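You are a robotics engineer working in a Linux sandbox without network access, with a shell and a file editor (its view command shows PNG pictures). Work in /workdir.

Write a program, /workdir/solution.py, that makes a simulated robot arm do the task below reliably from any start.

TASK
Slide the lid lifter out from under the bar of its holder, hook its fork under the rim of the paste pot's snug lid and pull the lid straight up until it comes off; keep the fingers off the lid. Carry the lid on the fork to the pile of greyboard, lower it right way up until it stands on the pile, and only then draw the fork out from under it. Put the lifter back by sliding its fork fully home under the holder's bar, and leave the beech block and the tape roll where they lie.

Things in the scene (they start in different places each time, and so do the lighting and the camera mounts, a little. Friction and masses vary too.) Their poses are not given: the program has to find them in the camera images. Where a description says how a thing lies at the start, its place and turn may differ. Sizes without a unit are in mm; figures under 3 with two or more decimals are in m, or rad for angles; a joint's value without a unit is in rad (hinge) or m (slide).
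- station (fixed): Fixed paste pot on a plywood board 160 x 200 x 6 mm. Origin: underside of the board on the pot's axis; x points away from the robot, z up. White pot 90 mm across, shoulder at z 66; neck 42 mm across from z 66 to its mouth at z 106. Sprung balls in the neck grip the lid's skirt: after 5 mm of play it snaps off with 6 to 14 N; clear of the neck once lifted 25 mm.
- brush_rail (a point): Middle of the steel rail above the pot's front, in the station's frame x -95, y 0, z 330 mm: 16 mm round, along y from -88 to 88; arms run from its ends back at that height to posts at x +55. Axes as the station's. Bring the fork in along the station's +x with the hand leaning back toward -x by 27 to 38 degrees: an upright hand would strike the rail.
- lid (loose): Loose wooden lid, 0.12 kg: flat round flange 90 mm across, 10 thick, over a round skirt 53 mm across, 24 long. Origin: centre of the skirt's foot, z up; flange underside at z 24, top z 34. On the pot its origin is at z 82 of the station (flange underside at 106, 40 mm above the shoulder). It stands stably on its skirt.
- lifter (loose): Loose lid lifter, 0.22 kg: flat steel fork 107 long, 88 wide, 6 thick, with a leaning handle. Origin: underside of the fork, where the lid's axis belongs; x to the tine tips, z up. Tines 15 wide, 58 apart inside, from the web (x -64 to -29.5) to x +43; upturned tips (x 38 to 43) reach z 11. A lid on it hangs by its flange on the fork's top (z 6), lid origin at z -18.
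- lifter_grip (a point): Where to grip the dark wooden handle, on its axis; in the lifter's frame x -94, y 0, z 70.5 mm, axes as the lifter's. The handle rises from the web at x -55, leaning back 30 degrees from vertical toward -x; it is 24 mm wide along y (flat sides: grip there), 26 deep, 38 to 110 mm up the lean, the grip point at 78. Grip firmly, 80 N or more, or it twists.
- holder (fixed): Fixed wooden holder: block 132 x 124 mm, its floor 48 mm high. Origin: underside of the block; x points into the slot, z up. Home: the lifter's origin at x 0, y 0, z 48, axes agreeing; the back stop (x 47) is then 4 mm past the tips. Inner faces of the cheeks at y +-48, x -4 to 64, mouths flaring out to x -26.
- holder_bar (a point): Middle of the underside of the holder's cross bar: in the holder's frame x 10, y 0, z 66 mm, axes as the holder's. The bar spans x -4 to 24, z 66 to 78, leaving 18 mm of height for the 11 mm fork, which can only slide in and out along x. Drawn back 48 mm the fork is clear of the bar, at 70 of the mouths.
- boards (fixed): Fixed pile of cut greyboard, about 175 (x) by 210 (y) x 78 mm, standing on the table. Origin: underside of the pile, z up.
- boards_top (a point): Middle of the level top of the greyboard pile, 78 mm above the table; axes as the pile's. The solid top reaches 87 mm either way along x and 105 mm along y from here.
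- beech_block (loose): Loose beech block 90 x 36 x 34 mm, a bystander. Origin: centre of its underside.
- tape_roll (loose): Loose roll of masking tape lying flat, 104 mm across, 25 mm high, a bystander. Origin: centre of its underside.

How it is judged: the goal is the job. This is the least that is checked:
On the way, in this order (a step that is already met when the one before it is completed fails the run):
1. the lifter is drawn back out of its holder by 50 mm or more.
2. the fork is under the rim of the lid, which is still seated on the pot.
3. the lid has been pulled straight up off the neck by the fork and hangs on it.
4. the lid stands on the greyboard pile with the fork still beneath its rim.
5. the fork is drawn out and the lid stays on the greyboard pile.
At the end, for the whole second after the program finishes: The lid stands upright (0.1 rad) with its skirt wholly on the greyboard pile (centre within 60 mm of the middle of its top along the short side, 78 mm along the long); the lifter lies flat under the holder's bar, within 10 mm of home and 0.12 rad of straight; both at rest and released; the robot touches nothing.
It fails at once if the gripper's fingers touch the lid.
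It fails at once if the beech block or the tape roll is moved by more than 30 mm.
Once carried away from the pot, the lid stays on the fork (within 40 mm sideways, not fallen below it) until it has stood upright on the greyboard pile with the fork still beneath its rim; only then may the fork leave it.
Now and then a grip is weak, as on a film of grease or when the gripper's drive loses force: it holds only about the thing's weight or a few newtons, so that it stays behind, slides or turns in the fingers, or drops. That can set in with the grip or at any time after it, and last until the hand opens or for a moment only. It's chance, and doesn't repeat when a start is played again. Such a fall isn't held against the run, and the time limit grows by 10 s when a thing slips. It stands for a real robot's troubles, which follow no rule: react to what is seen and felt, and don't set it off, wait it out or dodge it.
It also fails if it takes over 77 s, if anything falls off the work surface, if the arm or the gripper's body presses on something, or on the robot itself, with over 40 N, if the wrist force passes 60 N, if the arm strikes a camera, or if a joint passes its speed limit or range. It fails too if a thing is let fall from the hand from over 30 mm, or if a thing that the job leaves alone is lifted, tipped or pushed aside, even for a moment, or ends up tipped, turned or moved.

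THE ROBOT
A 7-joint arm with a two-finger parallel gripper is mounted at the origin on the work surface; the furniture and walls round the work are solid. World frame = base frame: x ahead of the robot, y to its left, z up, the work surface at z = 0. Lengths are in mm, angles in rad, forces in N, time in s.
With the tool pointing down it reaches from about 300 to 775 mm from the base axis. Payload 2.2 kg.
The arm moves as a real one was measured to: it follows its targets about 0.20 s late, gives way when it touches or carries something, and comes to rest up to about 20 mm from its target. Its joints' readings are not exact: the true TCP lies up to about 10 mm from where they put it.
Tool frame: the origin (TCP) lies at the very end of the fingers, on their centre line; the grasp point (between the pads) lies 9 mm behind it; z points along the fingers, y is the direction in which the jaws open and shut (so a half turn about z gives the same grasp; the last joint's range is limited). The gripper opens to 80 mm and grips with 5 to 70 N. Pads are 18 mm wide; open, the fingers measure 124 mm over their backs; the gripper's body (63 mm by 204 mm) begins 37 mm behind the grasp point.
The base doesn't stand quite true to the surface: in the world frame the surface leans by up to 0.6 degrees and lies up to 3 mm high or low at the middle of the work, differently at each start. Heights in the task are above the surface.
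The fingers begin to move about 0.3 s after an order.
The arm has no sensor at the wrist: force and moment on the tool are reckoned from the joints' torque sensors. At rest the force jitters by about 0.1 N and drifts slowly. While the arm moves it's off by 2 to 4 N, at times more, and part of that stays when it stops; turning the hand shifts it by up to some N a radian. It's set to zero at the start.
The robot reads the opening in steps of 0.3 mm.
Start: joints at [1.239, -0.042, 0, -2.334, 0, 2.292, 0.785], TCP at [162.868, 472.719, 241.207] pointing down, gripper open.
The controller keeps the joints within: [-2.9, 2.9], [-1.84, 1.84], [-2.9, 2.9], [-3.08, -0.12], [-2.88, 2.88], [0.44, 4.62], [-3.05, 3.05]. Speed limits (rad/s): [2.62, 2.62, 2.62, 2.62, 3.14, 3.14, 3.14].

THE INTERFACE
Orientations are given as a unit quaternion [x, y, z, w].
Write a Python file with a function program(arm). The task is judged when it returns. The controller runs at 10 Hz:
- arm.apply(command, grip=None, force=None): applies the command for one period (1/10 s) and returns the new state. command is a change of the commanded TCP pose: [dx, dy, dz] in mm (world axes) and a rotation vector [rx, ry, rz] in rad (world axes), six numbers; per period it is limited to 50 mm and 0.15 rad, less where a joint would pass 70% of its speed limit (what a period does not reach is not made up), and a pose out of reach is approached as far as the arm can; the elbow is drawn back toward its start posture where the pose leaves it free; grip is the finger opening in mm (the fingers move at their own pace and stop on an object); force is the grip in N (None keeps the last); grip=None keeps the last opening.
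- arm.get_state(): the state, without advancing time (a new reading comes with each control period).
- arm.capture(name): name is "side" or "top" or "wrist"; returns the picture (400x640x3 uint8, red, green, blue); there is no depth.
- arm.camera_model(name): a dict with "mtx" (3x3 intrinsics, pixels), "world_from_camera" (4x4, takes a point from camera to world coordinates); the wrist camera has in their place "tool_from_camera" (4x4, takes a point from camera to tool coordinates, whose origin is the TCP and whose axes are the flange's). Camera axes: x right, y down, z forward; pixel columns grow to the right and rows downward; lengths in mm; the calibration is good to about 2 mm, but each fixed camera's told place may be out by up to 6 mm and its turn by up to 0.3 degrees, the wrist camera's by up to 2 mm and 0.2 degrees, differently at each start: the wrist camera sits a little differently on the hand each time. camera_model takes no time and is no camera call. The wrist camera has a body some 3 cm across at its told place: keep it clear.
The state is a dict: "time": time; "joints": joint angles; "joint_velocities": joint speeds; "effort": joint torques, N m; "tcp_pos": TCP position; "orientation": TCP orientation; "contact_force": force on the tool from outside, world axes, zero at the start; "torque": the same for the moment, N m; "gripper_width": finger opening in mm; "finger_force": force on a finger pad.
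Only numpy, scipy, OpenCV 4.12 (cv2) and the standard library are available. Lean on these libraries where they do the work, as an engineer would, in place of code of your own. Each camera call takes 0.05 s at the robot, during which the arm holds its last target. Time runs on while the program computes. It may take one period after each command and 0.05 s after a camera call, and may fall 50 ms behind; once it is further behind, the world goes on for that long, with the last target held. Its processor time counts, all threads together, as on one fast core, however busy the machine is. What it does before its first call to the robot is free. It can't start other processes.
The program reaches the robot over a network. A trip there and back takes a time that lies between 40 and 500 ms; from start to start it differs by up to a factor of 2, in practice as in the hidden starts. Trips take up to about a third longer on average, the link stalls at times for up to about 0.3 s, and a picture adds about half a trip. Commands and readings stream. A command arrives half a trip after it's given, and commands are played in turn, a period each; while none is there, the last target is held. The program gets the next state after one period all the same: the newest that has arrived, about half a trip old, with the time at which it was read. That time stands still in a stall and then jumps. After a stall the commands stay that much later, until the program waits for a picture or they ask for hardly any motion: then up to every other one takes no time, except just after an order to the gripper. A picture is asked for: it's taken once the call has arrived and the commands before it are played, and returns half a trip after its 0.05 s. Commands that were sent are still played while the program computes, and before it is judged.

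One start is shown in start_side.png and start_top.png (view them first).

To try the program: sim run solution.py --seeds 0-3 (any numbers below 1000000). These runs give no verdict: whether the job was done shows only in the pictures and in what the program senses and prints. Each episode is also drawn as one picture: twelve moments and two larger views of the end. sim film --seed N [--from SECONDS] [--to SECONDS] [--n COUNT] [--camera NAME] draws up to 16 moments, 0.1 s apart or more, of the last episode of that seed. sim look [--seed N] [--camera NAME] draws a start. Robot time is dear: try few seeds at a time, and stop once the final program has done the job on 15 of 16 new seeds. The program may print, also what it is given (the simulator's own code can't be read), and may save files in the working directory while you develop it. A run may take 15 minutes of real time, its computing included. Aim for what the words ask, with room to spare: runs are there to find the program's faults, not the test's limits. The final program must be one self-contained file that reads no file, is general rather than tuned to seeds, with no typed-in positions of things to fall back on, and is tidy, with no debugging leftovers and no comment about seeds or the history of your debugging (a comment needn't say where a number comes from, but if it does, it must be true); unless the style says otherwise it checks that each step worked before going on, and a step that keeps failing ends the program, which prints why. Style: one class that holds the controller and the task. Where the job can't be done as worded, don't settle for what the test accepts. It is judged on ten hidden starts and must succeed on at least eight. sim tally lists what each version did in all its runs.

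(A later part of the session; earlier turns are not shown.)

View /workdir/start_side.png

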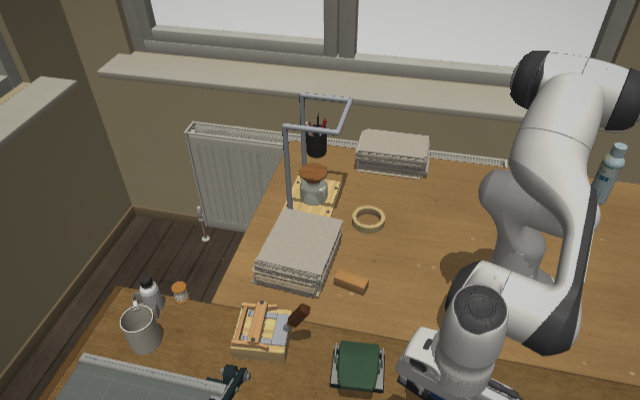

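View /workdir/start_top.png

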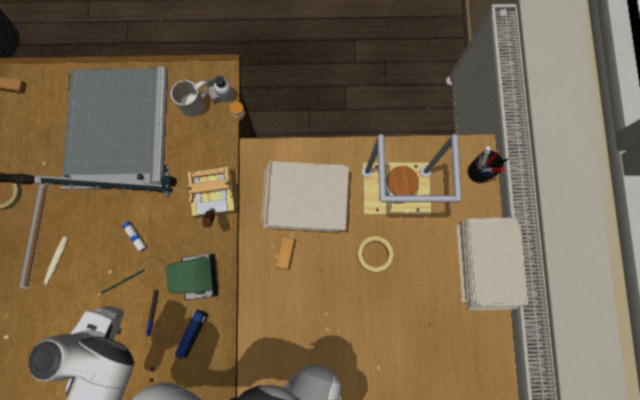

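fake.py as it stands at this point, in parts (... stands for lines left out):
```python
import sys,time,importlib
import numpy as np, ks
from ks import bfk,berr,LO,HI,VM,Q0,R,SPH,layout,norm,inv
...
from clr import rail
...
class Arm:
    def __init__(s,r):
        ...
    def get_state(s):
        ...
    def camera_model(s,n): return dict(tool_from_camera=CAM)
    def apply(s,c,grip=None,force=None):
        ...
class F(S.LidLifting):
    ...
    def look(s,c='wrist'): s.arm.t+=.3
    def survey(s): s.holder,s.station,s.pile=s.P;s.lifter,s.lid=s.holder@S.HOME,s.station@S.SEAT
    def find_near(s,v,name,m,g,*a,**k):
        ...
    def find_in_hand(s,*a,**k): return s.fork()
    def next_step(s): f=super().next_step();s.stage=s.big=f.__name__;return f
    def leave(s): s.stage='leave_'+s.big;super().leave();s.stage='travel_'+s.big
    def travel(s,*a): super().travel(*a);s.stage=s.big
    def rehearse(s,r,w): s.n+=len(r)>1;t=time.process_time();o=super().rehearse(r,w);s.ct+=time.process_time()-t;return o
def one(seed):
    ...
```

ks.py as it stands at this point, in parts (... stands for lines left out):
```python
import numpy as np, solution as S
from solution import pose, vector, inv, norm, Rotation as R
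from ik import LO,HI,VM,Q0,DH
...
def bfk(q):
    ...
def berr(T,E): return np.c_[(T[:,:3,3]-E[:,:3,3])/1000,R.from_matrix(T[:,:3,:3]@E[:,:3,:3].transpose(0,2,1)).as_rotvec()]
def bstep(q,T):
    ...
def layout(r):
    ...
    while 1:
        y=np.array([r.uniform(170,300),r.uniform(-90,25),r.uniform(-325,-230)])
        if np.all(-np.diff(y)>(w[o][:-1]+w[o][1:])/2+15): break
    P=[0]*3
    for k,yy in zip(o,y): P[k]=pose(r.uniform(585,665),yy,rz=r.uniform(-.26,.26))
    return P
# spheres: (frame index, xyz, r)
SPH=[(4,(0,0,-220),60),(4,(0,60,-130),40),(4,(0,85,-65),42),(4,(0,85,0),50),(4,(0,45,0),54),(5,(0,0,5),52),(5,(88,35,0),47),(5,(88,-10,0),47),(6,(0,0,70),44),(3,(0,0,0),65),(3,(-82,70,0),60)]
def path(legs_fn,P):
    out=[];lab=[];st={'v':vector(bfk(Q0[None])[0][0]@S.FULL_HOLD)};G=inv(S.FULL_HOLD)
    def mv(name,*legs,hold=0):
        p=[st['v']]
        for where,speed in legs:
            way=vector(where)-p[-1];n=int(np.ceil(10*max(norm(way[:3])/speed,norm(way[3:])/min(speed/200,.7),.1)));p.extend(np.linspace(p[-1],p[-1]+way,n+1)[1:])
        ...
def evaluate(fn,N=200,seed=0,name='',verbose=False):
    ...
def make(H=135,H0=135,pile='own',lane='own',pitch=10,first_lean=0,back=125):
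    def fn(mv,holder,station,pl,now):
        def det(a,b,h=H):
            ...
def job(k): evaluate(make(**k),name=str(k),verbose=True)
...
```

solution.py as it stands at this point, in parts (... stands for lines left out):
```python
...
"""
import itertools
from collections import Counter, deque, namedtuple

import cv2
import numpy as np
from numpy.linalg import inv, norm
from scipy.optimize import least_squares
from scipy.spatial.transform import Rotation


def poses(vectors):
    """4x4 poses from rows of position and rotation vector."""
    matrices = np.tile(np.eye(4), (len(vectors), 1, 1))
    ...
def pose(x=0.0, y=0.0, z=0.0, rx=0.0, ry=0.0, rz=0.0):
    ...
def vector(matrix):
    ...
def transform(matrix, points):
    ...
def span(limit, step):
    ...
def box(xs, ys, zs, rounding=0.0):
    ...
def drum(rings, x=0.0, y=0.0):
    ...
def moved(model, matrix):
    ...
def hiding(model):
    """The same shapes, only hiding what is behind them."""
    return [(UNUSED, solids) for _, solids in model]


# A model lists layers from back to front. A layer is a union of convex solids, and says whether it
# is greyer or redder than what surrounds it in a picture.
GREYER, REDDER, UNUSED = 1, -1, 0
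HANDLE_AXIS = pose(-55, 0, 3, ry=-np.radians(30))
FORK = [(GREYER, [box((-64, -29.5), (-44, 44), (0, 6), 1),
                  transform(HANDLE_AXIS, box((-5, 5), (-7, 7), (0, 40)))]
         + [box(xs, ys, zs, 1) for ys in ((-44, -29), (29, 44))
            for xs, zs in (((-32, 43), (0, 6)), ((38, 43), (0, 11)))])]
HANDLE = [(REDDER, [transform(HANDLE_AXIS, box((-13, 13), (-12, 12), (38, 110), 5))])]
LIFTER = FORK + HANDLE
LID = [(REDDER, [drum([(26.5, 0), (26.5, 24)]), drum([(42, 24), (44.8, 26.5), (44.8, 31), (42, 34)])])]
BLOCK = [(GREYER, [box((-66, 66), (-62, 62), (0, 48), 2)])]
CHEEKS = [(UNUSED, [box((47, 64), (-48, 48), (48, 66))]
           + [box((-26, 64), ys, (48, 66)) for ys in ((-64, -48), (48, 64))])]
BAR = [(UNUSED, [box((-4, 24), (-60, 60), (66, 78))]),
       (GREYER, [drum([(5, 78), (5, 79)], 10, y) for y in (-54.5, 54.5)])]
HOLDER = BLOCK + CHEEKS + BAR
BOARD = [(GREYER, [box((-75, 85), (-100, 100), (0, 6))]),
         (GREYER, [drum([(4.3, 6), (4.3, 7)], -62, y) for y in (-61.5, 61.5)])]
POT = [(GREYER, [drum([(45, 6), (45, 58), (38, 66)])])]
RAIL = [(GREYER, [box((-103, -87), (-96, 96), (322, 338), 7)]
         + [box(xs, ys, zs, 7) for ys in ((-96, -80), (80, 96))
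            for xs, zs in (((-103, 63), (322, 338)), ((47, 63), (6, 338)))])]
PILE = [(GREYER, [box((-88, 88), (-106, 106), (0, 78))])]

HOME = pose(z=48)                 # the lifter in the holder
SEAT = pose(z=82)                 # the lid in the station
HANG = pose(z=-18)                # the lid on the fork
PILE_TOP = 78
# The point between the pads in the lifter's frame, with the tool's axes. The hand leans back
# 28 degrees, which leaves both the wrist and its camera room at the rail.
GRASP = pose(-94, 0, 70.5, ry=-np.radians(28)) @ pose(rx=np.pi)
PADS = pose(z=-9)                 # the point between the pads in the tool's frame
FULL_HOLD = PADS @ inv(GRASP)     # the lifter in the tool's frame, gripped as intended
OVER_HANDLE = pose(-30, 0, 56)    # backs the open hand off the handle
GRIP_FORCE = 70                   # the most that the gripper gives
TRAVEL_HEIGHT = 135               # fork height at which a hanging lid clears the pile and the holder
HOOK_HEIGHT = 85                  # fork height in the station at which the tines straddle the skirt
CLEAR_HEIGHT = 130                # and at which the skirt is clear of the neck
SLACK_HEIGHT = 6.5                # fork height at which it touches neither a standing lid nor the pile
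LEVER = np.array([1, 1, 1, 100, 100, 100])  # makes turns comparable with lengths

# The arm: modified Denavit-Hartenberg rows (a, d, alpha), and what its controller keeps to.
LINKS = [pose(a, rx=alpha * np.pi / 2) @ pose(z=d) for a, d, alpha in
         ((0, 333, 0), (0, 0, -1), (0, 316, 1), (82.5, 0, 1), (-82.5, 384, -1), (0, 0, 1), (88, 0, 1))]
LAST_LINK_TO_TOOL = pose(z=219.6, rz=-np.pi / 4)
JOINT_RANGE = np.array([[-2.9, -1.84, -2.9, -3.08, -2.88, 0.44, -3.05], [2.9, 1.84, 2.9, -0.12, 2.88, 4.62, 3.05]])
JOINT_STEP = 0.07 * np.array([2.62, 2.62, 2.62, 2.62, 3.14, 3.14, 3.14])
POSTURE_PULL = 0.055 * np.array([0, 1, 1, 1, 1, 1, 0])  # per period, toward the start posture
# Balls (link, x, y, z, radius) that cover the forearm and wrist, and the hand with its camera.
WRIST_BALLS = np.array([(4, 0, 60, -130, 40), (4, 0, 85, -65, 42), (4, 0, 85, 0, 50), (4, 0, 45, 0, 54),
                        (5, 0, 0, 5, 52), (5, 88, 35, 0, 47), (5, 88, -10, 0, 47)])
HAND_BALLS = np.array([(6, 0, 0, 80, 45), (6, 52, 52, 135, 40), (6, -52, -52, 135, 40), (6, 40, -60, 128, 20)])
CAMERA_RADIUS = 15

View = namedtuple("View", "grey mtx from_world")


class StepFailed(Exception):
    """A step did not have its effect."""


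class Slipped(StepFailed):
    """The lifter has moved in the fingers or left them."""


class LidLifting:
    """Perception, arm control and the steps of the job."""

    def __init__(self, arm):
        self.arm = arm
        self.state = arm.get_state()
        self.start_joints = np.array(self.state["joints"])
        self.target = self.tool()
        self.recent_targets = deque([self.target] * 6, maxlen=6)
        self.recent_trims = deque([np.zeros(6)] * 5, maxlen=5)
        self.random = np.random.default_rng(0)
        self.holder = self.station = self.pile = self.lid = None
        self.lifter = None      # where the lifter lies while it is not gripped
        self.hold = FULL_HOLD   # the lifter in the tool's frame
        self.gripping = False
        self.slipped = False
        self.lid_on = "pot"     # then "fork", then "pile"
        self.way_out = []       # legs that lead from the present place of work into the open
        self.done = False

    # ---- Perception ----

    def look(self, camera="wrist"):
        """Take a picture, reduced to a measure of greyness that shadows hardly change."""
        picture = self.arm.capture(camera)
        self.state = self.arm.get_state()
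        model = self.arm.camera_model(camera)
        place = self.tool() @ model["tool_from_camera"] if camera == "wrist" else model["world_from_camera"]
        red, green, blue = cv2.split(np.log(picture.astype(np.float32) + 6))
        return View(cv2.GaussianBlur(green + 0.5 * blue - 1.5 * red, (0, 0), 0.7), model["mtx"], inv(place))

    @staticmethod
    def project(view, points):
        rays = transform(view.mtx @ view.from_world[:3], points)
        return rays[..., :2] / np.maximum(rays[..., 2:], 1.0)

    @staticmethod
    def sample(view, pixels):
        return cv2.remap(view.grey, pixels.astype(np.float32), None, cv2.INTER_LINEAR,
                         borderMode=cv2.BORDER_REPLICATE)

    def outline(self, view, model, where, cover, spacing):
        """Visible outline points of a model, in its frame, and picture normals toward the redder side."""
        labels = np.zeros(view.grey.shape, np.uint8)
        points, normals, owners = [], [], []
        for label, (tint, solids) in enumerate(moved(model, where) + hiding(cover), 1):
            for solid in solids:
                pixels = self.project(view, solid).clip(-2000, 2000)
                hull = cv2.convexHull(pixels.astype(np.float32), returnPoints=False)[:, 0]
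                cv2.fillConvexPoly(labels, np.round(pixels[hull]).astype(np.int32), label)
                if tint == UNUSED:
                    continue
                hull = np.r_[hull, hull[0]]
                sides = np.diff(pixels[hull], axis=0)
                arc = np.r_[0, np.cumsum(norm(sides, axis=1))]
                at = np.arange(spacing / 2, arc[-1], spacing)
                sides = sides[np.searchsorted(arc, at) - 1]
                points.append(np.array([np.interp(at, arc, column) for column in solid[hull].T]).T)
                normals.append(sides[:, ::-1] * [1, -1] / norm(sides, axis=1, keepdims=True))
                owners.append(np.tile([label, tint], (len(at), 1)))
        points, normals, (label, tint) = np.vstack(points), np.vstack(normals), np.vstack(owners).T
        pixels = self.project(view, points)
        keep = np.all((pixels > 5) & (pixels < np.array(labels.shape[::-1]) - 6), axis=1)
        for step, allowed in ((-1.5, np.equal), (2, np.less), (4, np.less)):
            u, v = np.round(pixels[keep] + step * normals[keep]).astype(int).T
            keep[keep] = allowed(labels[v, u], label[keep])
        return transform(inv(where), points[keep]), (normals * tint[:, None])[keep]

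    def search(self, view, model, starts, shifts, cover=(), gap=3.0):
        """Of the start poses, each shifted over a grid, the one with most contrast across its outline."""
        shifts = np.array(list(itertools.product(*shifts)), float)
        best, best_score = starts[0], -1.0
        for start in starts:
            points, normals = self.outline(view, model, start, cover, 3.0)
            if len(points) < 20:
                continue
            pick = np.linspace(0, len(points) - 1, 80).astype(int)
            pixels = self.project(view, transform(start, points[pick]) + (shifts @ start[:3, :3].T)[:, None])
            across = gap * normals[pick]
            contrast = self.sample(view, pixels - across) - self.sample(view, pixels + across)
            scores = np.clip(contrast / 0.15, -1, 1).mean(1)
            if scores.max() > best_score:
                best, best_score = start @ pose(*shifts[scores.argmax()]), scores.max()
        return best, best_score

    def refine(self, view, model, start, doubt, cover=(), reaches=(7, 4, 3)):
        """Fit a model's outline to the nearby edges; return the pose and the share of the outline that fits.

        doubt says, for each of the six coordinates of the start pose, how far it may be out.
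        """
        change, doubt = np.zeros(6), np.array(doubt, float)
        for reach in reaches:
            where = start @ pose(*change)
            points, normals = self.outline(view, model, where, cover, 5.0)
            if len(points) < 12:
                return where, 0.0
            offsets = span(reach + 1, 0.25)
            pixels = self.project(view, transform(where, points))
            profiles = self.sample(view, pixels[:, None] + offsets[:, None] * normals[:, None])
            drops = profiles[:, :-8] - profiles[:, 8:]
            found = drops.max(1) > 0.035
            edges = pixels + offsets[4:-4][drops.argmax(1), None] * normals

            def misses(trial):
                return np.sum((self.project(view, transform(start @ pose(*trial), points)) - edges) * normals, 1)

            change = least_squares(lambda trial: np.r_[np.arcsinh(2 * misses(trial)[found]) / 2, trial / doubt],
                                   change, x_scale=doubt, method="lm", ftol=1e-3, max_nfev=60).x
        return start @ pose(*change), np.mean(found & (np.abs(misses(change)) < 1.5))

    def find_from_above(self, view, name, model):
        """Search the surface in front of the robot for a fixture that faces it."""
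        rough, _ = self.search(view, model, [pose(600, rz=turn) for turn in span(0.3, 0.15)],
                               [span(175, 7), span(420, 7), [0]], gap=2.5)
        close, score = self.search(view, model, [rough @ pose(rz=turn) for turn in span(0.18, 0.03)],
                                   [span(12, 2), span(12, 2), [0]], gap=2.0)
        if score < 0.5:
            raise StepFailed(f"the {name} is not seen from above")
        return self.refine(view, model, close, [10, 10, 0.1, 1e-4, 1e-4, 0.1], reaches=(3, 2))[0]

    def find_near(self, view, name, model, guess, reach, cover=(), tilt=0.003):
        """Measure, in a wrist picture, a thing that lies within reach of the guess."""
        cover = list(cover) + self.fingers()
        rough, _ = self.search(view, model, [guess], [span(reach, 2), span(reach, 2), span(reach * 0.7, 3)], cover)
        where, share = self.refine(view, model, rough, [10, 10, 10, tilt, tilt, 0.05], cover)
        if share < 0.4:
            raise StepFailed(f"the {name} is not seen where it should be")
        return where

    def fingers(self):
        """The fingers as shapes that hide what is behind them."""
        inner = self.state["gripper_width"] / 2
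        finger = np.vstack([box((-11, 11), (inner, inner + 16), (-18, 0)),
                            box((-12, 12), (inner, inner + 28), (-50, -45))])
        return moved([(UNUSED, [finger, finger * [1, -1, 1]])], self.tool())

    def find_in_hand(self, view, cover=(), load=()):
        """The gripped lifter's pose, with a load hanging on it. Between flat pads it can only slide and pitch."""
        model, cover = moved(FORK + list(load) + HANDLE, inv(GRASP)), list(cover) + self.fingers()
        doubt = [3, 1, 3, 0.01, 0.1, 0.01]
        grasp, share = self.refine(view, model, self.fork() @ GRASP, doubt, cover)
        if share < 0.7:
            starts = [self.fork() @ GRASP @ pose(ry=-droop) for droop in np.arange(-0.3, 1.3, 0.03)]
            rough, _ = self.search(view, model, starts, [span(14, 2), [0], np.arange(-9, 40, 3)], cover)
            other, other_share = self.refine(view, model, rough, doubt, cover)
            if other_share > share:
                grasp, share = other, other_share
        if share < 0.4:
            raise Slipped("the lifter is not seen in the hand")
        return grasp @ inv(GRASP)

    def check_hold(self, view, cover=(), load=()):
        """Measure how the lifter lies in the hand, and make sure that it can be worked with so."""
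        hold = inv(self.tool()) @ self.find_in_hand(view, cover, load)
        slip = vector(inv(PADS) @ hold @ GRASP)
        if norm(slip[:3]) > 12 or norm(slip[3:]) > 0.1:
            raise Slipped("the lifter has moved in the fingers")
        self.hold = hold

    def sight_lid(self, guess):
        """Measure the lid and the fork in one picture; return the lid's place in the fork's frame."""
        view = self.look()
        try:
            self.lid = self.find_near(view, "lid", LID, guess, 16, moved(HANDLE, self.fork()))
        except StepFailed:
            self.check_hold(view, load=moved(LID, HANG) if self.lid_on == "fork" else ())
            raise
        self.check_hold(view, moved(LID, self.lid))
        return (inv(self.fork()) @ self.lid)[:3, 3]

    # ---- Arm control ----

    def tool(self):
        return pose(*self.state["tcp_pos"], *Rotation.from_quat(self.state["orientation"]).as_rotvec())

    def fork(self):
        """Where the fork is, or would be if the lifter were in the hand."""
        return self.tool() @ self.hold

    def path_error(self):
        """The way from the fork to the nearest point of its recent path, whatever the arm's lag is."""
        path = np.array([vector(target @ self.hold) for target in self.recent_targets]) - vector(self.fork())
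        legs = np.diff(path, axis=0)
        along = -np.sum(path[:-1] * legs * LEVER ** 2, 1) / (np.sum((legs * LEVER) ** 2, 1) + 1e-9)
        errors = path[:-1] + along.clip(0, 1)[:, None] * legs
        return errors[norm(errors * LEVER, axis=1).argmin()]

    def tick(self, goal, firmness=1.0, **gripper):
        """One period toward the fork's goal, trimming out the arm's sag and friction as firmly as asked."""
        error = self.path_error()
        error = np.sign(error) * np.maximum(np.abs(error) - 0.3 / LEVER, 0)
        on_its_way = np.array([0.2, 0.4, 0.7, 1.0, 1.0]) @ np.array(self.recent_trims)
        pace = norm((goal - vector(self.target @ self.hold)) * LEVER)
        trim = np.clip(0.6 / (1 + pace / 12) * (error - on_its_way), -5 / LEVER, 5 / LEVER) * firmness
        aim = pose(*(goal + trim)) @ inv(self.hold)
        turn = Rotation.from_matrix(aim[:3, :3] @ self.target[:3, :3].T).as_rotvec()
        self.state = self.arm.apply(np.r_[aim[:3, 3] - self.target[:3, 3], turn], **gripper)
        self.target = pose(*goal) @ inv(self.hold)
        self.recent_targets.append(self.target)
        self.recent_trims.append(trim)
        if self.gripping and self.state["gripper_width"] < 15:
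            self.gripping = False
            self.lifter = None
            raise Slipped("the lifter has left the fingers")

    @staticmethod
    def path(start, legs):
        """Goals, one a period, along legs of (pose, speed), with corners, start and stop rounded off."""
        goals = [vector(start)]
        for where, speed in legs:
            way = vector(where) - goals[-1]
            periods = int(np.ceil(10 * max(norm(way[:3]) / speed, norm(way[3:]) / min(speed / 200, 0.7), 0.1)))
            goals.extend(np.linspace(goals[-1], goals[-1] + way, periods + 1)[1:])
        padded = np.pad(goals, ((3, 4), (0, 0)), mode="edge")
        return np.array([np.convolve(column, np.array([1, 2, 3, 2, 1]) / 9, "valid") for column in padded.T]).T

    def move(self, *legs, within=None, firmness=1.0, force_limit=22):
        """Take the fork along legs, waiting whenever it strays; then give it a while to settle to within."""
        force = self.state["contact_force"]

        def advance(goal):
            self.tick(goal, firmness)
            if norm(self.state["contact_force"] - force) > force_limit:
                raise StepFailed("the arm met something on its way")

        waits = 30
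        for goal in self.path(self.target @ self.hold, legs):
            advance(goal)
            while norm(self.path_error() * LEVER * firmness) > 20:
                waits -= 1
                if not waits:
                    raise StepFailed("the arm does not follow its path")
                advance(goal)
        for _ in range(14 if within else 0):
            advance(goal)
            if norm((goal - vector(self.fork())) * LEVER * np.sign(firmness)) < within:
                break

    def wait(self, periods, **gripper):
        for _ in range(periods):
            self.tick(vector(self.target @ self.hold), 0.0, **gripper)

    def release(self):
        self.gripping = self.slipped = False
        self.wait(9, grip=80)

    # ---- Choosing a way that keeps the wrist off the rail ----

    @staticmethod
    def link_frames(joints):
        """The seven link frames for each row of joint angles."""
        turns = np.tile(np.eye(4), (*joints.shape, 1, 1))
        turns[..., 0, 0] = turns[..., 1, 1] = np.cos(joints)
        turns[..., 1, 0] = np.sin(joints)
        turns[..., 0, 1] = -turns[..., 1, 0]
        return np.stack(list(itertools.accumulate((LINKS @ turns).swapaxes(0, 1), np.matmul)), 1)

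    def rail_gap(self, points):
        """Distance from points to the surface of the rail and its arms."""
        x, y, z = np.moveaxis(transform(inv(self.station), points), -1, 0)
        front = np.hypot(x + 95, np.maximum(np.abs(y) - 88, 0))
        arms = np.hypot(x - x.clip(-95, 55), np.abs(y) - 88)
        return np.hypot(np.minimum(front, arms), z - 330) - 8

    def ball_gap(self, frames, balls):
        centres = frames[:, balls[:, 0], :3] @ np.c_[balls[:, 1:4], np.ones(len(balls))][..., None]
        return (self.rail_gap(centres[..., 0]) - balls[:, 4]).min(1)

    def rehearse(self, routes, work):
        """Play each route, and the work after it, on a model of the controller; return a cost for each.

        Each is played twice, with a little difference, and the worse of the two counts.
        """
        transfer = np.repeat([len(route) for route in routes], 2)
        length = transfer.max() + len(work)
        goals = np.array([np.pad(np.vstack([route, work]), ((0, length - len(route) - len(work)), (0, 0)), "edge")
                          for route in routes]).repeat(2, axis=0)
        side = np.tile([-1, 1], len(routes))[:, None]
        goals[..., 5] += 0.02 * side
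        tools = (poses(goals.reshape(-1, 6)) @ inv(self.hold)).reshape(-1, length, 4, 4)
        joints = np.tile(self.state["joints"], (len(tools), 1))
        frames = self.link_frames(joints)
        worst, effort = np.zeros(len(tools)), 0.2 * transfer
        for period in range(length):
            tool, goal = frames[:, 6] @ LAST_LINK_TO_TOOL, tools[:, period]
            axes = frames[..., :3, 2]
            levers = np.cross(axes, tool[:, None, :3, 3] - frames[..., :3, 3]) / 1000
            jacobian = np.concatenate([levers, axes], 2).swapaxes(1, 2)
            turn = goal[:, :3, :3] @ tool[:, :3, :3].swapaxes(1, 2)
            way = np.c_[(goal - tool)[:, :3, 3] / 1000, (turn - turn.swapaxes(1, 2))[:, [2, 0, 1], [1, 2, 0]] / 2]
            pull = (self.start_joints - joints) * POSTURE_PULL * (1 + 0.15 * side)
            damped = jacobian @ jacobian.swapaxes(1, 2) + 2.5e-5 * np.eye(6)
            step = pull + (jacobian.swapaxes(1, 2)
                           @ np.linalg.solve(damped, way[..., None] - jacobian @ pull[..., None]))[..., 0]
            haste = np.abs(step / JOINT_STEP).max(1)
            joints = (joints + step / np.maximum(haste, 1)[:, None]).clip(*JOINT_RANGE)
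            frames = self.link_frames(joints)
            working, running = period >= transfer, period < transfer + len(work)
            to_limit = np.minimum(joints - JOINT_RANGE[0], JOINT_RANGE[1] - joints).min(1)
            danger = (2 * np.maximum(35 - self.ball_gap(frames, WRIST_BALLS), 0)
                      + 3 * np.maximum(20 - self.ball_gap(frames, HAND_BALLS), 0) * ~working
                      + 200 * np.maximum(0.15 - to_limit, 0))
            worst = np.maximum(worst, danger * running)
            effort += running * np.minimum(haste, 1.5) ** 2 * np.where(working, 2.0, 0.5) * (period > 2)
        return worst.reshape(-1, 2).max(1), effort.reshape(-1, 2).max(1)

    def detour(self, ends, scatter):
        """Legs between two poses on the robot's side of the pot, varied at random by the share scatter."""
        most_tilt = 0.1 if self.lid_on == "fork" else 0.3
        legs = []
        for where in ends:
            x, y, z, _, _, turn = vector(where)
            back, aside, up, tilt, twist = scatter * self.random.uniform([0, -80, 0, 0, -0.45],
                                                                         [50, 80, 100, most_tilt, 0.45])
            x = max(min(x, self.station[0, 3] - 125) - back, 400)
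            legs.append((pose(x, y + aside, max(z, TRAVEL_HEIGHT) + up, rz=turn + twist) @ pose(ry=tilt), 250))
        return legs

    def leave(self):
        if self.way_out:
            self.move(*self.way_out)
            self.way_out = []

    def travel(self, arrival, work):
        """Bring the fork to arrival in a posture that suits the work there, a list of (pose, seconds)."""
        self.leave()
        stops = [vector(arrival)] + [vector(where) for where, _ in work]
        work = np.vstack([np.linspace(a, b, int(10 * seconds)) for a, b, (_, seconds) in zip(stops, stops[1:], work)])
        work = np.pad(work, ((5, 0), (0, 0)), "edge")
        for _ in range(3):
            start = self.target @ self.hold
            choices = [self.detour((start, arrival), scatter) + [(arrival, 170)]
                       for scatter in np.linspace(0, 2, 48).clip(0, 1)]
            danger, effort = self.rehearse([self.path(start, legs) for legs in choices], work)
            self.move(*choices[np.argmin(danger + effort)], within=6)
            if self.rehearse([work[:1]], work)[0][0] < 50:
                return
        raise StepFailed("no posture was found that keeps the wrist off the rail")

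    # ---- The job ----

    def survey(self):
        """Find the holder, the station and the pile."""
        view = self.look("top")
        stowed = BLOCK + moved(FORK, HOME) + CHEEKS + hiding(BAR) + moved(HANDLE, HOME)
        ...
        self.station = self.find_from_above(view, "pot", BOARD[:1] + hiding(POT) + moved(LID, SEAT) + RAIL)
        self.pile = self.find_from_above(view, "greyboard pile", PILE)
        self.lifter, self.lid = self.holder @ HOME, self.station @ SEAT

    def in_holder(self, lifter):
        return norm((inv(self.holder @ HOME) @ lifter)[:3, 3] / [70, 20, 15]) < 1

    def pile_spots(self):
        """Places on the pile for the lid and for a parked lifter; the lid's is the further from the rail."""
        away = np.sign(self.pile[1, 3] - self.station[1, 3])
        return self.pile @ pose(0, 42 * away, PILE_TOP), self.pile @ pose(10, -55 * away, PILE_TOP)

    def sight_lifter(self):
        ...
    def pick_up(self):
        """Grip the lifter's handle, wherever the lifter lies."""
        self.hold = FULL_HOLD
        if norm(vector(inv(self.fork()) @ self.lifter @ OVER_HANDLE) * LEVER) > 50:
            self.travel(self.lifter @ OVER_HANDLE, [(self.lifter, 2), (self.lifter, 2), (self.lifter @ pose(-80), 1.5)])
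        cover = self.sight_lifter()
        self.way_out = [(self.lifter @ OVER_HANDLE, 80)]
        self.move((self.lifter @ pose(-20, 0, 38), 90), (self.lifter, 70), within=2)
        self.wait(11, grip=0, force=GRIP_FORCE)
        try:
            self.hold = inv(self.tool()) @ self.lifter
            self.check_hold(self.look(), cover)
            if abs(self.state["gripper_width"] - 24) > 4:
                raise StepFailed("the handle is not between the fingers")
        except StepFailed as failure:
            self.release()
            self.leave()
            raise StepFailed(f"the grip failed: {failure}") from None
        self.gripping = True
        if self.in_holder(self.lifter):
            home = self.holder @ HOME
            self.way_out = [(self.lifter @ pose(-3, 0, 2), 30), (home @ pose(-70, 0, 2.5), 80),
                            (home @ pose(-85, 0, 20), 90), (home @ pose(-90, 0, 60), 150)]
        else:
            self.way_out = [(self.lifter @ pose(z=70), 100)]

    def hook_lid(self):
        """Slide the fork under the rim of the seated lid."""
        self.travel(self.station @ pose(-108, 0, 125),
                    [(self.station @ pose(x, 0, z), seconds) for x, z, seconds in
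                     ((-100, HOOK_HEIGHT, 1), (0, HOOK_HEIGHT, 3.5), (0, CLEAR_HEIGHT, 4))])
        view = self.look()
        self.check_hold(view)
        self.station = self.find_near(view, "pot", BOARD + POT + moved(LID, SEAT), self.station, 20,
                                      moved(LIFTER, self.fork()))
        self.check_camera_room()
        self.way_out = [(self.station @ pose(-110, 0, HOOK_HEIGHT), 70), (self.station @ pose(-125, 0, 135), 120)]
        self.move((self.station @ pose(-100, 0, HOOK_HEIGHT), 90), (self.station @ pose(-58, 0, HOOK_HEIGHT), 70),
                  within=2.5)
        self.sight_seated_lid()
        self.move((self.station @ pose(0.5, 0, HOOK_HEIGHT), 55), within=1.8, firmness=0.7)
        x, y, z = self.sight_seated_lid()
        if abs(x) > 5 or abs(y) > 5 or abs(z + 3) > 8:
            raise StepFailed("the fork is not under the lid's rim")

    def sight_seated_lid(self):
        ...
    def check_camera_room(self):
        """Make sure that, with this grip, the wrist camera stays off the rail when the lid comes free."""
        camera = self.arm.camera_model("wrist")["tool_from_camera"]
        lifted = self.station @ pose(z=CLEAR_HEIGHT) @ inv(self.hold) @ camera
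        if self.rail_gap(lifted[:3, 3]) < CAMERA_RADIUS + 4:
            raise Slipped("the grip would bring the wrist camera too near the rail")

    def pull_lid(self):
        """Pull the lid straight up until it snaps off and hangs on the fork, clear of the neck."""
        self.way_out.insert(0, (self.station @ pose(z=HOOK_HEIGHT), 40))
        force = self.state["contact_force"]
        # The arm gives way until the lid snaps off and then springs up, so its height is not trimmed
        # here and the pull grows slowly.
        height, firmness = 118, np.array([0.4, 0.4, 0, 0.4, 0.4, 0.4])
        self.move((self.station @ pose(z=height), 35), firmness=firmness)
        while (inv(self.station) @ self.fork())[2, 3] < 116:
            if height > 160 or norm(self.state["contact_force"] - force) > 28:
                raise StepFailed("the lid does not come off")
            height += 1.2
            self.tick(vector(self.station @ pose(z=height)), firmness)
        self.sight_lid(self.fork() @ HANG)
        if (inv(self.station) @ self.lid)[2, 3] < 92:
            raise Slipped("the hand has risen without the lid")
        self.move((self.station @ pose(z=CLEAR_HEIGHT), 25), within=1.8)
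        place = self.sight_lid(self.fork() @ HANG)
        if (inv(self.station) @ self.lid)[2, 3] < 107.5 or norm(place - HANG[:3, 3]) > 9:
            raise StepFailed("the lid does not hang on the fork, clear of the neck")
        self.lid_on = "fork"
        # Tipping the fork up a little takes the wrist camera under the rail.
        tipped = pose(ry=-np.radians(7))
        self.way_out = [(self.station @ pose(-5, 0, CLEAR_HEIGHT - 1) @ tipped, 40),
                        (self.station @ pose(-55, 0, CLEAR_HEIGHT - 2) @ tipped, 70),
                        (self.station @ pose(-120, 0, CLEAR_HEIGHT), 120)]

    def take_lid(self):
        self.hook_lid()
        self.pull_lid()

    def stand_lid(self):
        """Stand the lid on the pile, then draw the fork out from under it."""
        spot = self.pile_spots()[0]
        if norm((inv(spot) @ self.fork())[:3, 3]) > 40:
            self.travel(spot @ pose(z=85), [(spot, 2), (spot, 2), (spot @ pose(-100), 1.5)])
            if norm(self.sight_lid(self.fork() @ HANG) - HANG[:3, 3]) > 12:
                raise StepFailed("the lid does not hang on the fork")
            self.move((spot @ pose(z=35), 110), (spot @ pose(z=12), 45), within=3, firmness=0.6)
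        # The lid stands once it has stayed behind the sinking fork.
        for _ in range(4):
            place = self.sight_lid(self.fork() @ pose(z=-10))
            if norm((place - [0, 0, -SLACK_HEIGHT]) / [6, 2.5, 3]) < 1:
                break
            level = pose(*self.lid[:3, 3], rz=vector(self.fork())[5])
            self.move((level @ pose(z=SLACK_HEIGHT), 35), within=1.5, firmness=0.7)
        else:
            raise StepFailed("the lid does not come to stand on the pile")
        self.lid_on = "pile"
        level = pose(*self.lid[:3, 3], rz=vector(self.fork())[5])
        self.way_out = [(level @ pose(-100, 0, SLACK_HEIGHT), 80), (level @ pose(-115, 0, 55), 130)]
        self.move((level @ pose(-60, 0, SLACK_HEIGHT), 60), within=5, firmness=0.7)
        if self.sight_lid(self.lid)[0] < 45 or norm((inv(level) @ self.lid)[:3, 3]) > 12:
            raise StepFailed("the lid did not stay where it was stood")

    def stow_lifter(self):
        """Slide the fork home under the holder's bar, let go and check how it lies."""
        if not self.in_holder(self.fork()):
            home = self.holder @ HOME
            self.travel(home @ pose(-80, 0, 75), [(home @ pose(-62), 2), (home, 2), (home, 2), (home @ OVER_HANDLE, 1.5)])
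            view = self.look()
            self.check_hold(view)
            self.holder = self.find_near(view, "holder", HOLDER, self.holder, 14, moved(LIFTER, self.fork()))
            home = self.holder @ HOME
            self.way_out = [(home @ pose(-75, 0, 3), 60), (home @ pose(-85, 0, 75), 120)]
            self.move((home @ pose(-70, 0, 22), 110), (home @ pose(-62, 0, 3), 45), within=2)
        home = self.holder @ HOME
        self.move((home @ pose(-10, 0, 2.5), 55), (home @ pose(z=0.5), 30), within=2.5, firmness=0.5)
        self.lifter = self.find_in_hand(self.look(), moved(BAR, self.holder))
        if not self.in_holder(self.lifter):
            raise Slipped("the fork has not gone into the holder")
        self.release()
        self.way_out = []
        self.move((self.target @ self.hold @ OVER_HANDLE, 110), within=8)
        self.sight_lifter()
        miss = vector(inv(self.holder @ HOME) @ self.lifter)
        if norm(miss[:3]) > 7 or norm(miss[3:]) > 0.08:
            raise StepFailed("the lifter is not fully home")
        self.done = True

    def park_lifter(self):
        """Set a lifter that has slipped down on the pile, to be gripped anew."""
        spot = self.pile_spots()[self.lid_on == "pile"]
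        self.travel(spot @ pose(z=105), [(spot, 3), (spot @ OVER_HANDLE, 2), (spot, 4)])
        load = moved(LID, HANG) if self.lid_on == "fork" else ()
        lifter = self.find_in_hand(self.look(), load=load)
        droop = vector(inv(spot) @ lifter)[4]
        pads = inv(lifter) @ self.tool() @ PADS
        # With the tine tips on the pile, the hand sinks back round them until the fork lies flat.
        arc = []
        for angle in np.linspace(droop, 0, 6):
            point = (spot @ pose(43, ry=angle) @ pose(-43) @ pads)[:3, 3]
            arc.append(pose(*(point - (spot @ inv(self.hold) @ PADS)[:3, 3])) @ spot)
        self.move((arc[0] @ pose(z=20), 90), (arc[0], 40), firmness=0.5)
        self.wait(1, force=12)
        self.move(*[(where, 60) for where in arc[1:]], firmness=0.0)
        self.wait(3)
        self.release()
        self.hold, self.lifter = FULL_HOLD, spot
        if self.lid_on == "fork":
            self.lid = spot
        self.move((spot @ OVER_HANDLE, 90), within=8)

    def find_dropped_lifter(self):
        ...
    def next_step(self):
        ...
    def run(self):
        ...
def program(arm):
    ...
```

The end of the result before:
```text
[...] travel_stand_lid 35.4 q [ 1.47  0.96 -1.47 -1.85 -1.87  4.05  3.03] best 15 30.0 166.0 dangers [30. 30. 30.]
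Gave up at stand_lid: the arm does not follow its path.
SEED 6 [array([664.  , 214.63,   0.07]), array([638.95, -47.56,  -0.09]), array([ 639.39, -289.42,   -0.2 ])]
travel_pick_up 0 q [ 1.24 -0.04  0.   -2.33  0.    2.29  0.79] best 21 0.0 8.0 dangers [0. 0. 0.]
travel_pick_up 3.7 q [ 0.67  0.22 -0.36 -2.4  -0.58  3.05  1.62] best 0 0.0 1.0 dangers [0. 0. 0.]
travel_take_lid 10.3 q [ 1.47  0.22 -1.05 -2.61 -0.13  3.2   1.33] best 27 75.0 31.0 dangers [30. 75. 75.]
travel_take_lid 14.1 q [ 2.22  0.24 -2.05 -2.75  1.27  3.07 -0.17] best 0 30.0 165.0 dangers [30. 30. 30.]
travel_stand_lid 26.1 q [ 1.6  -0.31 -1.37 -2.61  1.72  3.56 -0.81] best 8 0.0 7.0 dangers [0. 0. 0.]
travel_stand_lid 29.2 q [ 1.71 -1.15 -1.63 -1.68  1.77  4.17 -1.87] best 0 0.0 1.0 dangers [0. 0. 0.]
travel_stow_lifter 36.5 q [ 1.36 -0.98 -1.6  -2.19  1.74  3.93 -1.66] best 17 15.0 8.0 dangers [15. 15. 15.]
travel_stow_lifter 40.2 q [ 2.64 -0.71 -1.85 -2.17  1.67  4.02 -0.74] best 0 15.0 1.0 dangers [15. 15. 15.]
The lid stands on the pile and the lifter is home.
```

```bash
cd /workdir; cat > t7.py <<'E'
from ks import *
import pickle,cv2
d=pickle.load(open('d/ex1.pkl','rb'));m=pickle.load(open('d/p0.pkl','rb'))['side_m'];W=inv(m['world_from_camera']);out=[];k=5
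for i in (0,1,3,4,5,2):
    _,s,im=d['shots'][i];E,J,Ts=bfk(s['joints'][None]);im=cv2.resize(im[...,::-1],None,fx=k,fy=k,interpolation=cv2.INTER_CUBIC)
    for b in list(S.WRIST_BALLS)+list(S.HAND_BALLS):
        c=(W@Ts[0,b[0]]@np.r_[b[1:4],1])[:3];u=(m['mtx']@c/c[2])[:2];cv2.circle(im,tuple(((u+.5)*k).astype(int)),int(b[4]*m['mtx'][0,0]/c[2]*k),[(0,255,0),(255,0,0),(0,0,255)][b[0]-4],1)
    c=(W@Ts[0,5,:,3])[:3];u=((m['mtx']@c/c[2])[:2]*k).astype(int);out.append(im[u[1]-320:u[1]+320,u[0]-320:u[0]+320]);print(s['joints'])
cv2.imwrite('a.png',np.vstack([np.hstack(out[:3]),np.hstack(out[3:])]))
E
python3 t7.py
```

View /workdir/a.png

```text
[ 0.62  0.06 -0.54 -2.56  1.06  3.08 -0.3 ]
[-0.02 -0.   -0.34 -2.63  1.07  3.08 -0.42]
[ 1.95 -0.17 -2.45 -2.53 -0.13  3.19 -2.43]
[ 1.18 -0.46 -1.78 -2.53 -0.29  2.99 -2.93]
[ 1.8  -0.1  -1.87 -2.66  0.1   3.21 -2.57]
[ 0.73 -0.1  -1.16 -2.72  0.49  3.2  -2.97]
```

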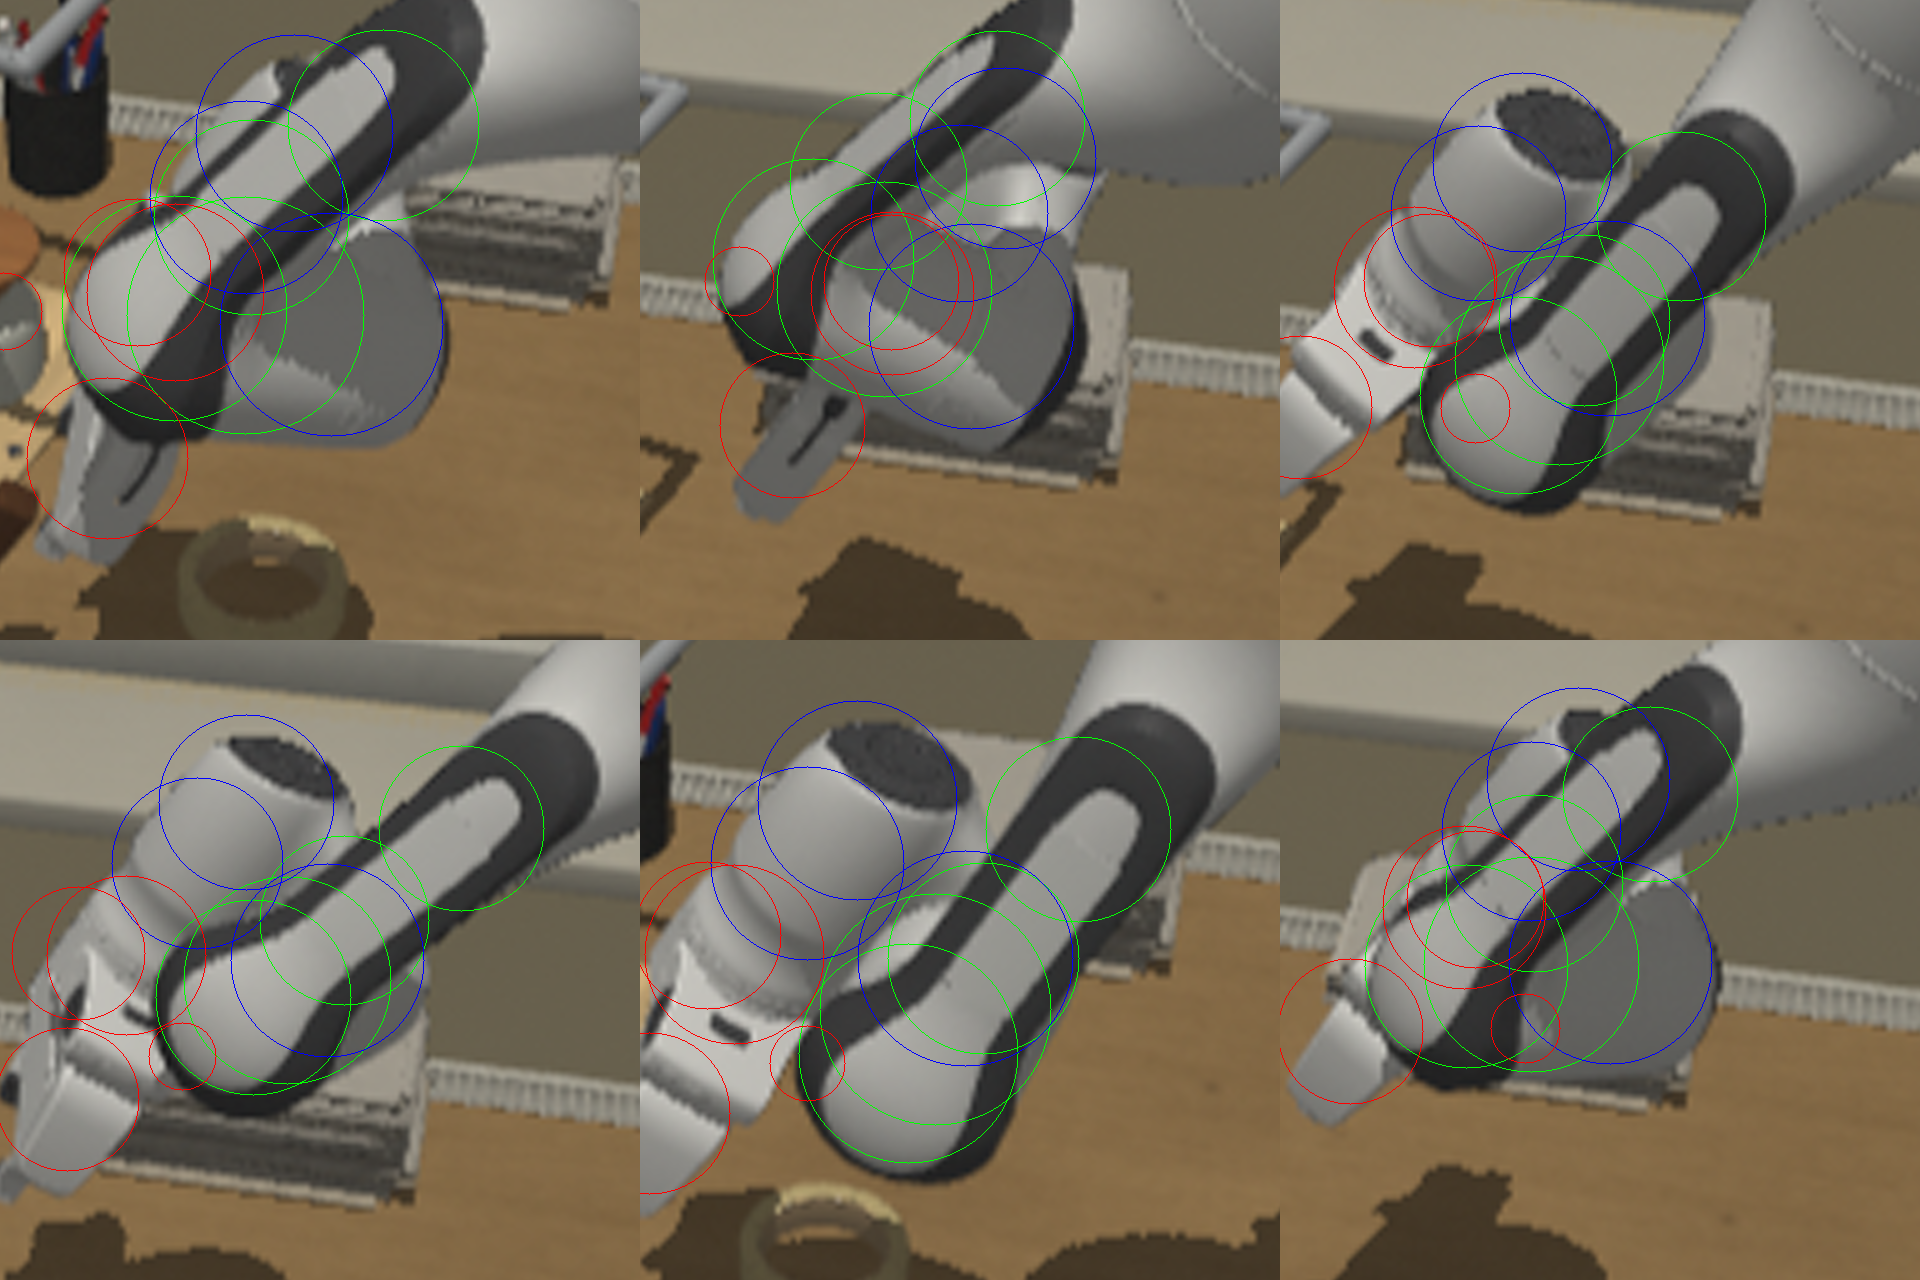

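```bash
cd /workdir; python3 - <<'E'
s=open('solution.py').read()
a=s.index("    def rehearse(");b=s.index("    # ---- The job ----")
new='''    def rehearse(self, plays, spread=0.0):
        """Play (route, work) pairs of fork goals on a model of the controller, all at once.

        Return for each the wrist's least gap to the rail and a cost. With a spread, each play gets its
        own small errors, to show up the routes that only work by luck.
        """
        transfer = np.array([len(route) for route, _ in plays])
        total = transfer + [len(work) for _, work in plays]
        goals = np.array([np.pad(np.vstack(play), ((0, total.max() - length), (0, 0)), "edge")
                          for play, length in zip(plays, total)])
        goals += spread * self.random.uniform(-3, 3, (len(plays), 1, 6)) / LEVER * [1, 1, 0.5, 0.5, 0.5, 1]
        pull_rate = POSTURE_PULL * (1 + spread * self.random.uniform(-0.2, 0.2, (len(plays), 1)))
        tools = (poses(goals.reshape(-1, 6)) @ inv(self.hold)).reshape(len(plays), -1, 4, 4)
        joints = np.tile(self.state["joints"], (len(plays), 1))
        gap, danger, effort = np.full(len(plays), np.inf), np.zeros(len(plays)), 0.25 * transfer
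        for period in range(total.max()):
            frames = self.link_frames(joints)
            tool, goal = frames[:, 6] @ LAST_LINK_TO_TOOL, tools[:, period]
            axes = frames[..., :3, 2]
            levers = np.cross(axes, tool[:, None, :3, 3] - frames[..., :3, 3]) / 1000
            jacobian = np.concatenate([levers, axes], 2).swapaxes(1, 2)
            turn = goal[:, :3, :3] @ tool[:, :3, :3].swapaxes(1, 2)
            way = np.c_[(goal - tool)[:, :3, 3] / 1000, (turn - turn.swapaxes(1, 2))[:, [2, 0, 1], [1, 2, 0]] / 2]
            pull = (self.start_joints - joints) * pull_rate
            damped = jacobian @ jacobian.swapaxes(1, 2) + 2.5e-5 * np.eye(6)
            step = pull + (jacobian.swapaxes(1, 2)
                           @ np.linalg.solve(damped, way[..., None] - jacobian @ pull[..., None]))[..., 0]
            haste = np.abs(step / JOINT_STEP).max(1)
            working, running = period >= transfer, period < total
            joints = (joints + step * (running / np.maximum(haste, 1))[:, None]).clip(*JOINT_RANGE)
            effort += running * np.minimum(haste, 2) ** 2 * np.where(working, 2.0, 0.5) * (period > 2)
            if period % 2 == 0:
                gap = np.minimum(gap, self.ball_gap(frames, WRIST_BALLS))
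                to_limit = np.minimum(joints - JOINT_RANGE[0], JOINT_RANGE[1] - joints).min(1)
                danger = np.maximum(danger, 5 * np.maximum(20 - self.ball_gap(frames, HAND_BALLS), 0) * ~working
                                    + 700 * np.maximum(0.12 - to_limit, 0))
        contortion = np.maximum(np.abs(joints[:, [1, 4, 5]] - [0, 0, 3]) - [0.6, 1.2, 0.4], 0).sum(1)
        return gap, 0.1 * np.maximum(35 - gap, 0) ** 2 + danger + effort + 60 * contortion

    def detour(self, start, arrival, scatter):
        """Legs that stay on the robot's side of the pot, varied at random by the share scatter."""
        most_tilt = 0.1 if self.lid_on == "fork" else 0.4
        start, end, legs = vector(start), vector(arrival), []
        for (x, y, z, _, _, turn), freedom in ((start, 0.5), ((start + end) / 2, 2), (end, 1)):
            back, aside, up, tilt, twist = scatter * self.random.uniform([0, -100, 0, -0.15, -0.5],
                                                                         [40, 100, 90, most_tilt, 0.5])
            x = max(min(x, self.station[0, 3] - 125) - back, 430)
            y = np.clip(y + aside * freedom, -350, 400)
            where = pose(x, y, max(z, TRAVEL_HEIGHT) + up, rz=turn + twist * freedom) @ pose(ry=tilt)
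            legs.append((where, 250))
        return legs + [(arrival, 200)]

    def leave(self):
        if self.way_out:
            self.move(*self.way_out)
            self.way_out = []

    def travel(self, site, arrival, work, free_turn=0.0):
        """Bring the fork to arrival in a posture that suits the work there, a list of (pose, seconds).

        The poses are in the frame site, which may be turned by up to free_turn; return the turn chosen.
        """
        self.leave()
        for attempt in range(3):
            start, choices, plays = self.target @ self.hold, [], []
            for scatter in np.linspace(0, 3, 128 if attempt == 0 else 320).clip(0, 1):
                turn = pose(rz=scatter * self.random.uniform(-free_turn, free_turn))
                legs = self.detour(start, site @ turn @ arrival, scatter)
                stops = [vector(site @ turn @ where) for where in [arrival] * 2 + [where for where, _ in work]]
                times = np.cumsum([0, 0.6] + [seconds for _, seconds in work])
                choices.append((turn, legs))
                plays.append((self.path(start, legs), make_interp_spline(times, stops, 1)(np.arange(0, times[-1], 0.1))))
            best = np.argsort(self.rehearse(plays)[1] + [60 * abs(turn[1, 0]) for turn, _ in choices])[:12]
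            costs = self.rehearse([plays[index] for index in best.repeat(4)], 1.0)[1].reshape(-1, 4)
            index = best[np.argmin(costs.mean(1) + 0.15 * np.arange(12))]
            turn, legs = choices[index]
            self.move(*legs, within=6)
            gap, cost = self.rehearse([(np.empty((0, 6)), plays[index][1])])
            if gap[0] > 12 - 5 * attempt and cost[0] < 100 * (attempt + 1):
                return turn
        raise StepFailed("no posture was found that keeps the wrist off the rail")

'''
s=s[:a]+new+s[b:]
s=s.replace("from scipy.optimize","from scipy.interpolate import make_interp_spline\nfrom scipy.optimize")
s=s.replace("(4, 0, 85, 0, 50), (4, 0, 45, 0, 54)","(4, 0, 80, 0, 53), (4, 0, 40, 0, 54)")
s=s.replace("self.travel(self.lifter @ OVER_HANDLE, [(self.lifter, 2), (self.lifter, 2), (self.lifter @ pose(-80), 1.5)])",
 "self.travel(self.lifter, OVER_HANDLE, [(pose(), 1.8), (pose(), 1.5), (pose(-75), 1.2), (pose(-90, 0, 60), 1)])")
s=s.replace('''        self.travel(self.station @ pose(-108, 0, 125),
                    [(self.station @ pose(x, 0, z), seconds) for x, z, seconds in
                     ((-100, HOOK_HEIGHT, 1), (0, HOOK_HEIGHT, 3.5), (0, CLEAR_HEIGHT, 4))])
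''','''        work = [(pose(-100, 0, HOOK_HEIGHT), 0.6), (pose(z=HOOK_HEIGHT), 3), (pose(z=HOOK_HEIGHT), 1),
                (pose(z=CLEAR_HEIGHT), 3.5), (pose(-5, 0, CLEAR_HEIGHT) @ TIPPED, 0.8),
                (pose(-55, 0, CLEAR_HEIGHT) @ TIPPED, 0.8), (pose(-120, 0, CLEAR_HEIGHT), 0.8)]
        self.approach = self.travel(self.station, pose(-108, 0, 125), work, free_turn=0.14)
''')
a=s.index("        self.way_out = [(self.station @ pose(-110");b=s.index("    def take_lid")
t=s[a:b].replace("self.station @ pose(z=CLEAR_HEIGHT) @ inv","self.at_pot(0, CLEAR_HEIGHT) @ inv")
import re
t=re.sub(r"self\.station @ pose\(z=([^)]*)\)",r"self.at_pot(0, \1)",t)
t=re.sub(r"self\.station @ pose\(([-.\d]+), 0, ([^)]*)\)",r"self.at_pot(\1, \2)",t)
t=t.replace('''        # Tipping the fork up a little takes the wrist camera under the rail.
        tipped = pose(ry=-np.radians(7))
''','').replace('@ tipped','@ TIPPED')
s=s[:a]+t+s[b:]
s=s.replace("GRIP_FORCE = 70 ","TIPPED = pose(ry=-np.radians(7))  # raises the tines, which takes the wrist camera under the rail\nGRIP_FORCE = 70 ")
s=s.replace('''    def pile_spots(self):''','''    def at_pot(self, x, z):
        """A fork pose on the line of approach to the pot."""
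        return self.station @ self.approach @ pose(x, 0, z)

    def pile_spots(self):''')
s=s.replace("        self.gripping = False\n        self.slipped = False\n","        self.approach = pose()  # the turn of the line of approach about the pot's axis\n        self.gripping = False\n        self.slipped = False\n")
s=s.replace("            self.travel(spot @ pose(z=85), [(spot, 2), (spot, 2), (spot @ pose(-100), 1.5)])","            work = [(pose(), 2), (pose(), 2), (pose(-100), 2), (pose(-115, 0, 55), 0.6)]\n            spot = spot @ self.travel(spot, pose(z=85), work, free_turn=0.3)")
s=s.replace('''            home = self.holder @ HOME
            self.travel(home @ pose(-80, 0, 75), [(home @ pose(-62), 2), (home, 2), (home, 2), (home @ OVER_HANDLE, 1.5)])
''','''            work = [(pose(-62), 2), (pose(), 2), (pose(), 1.5), (OVER_HANDLE, 1.2)]
            self.travel(self.holder @ HOME, pose(-80, 0, 75), work)
''')
s=s.replace("self.travel(spot @ pose(z=105), [(spot, 3), (spot @ OVER_HANDLE, 2), (spot, 4)])","self.travel(spot, pose(z=105), [(pose(), 3), (OVER_HANDLE, 2), (pose(), 4)])")
open('solution.py','w').write(s)
s=open('fake.py').read()
s=s.replace("def travel(s,*a): super().travel(*a);s.stage=s.big","def travel(s,*a,**k): o=super().travel(*a,**k);s.stage=s.big;return o")
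s=s.replace("def rehearse(s,r,w): s.n+=len(r)>1;t=time.process_time();o=super().rehearse(r,w)","def rehearse(s,r,*w): s.n+=len(r)>100;t=time.process_time();o=super().rehearse(r,*w)")
s=s.replace("r['msg'])","[m[:45] for m in r['msg']])")
open('fake.py','w').write(s)
s=open('ks.py').read()
s=s.replace("(4,(0,85,0),50),(4,(0,45,0),54)","(4,(0,80,0),53),(4,(0,40,0),54)")
open('ks.py','w').write(s)
s=open('dbg.py').read()
a=s.index("    def rehearse");b=s.index("for seed")
s=s[:a]+"""    def rehearse(s,r,*w):
        g,c=super().rehearse(r,*w);i=np.argmin(c)
        if not w: print(s.stage,len(r),round(s.arm.t,1),'q',s.state['joints'],'best',i,'gap',g[i].round(),'cost',c[i].round(),'good',(g>20).mean().round(2),(c<50).mean().round(2))
        else: print('      robust',np.sort(c.reshape(-1,4).mean(1))[:3].round())
        return g,c
"""+s[b:]
open('dbg.py','w').write(s)
E
export OMP_NUM_THREADS=1 OPENBLAS_NUM_THREADS=1; time python3 fake.py 120
```

```text
t [42.4  43.3  44.39 47.1  51.32 53.22 64.6 ]
clr [13.03 18.19 31.51 35.72 38.06 38.52 38.96]
cam [ 2.8   3.24  3.84  6.55  8.8  10.01 11.68]
l7 [ 6.92  7.73 10.18 12.35 14.   14.44 14.99]
lim [0.04 0.07 0.11 0.15 0.21 0.25 0.27]
et [ 8.43  8.66  9.5  12.43 19.64 30.06 43.35]
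ew [ 5.76  5.96  6.14  7.95 10.66 11.56 18.32]
n [4. 4. 4. 4. 4. 4. 9.]
ct [0.77 0.79 0.8  0.82 0.87 0.97 2.75]
q2 [0.39 0.45 0.51 0.65 0.79 0.83 0.96]
low [193.32 194.28 196.01 213.87 232.74 243.51 247.43]
done 1.0
3 t 55 clr 13 cam 8 n 5 stand_lid [[626.34, -279.49, -0.04], [594.09, -40.19, -0.06], [597.78, 182.24, 0.12]] []
59 t 65 clr 38 cam 10 n 9 take_lid [[585.47, -76.55, 0.25], [593.29, -289.14, 0.23], [599.9, 277.39, -0.18]] ['take_lid: no posture was found that keeps the']
66 t 46 clr 36 cam 3 n 4 take_lid [[620.0, 231.43, -0.02], [657.7, 7.64, 0.15], [627.38, -315.23, -0.19]] []
75 t 45 clr 35 cam 3 n 4 take_lid [[659.15, -13.61, 0.23], [654.34, -259.99, -0.25], [659.65, 189.91, 0.13]] []
89 t 56 clr 33 cam 7 n 5 take_lid [[628.21, 270.09, 0.21], [647.26, -5.92, 0.08], [608.67, -323.13, -0.17]] []
99 t 48 clr 35 cam 3 n 4 take_lid [[629.36, 249.94, -0.02], [604.67, -297.76, -0.1], [633.8, -24.65, 0.22]] []
Counter({'leave_stow_lifter': 1, 'stow_lifter': 1})

real	1m55.792s
user	7m20.994s
sys	0m7.498s
```

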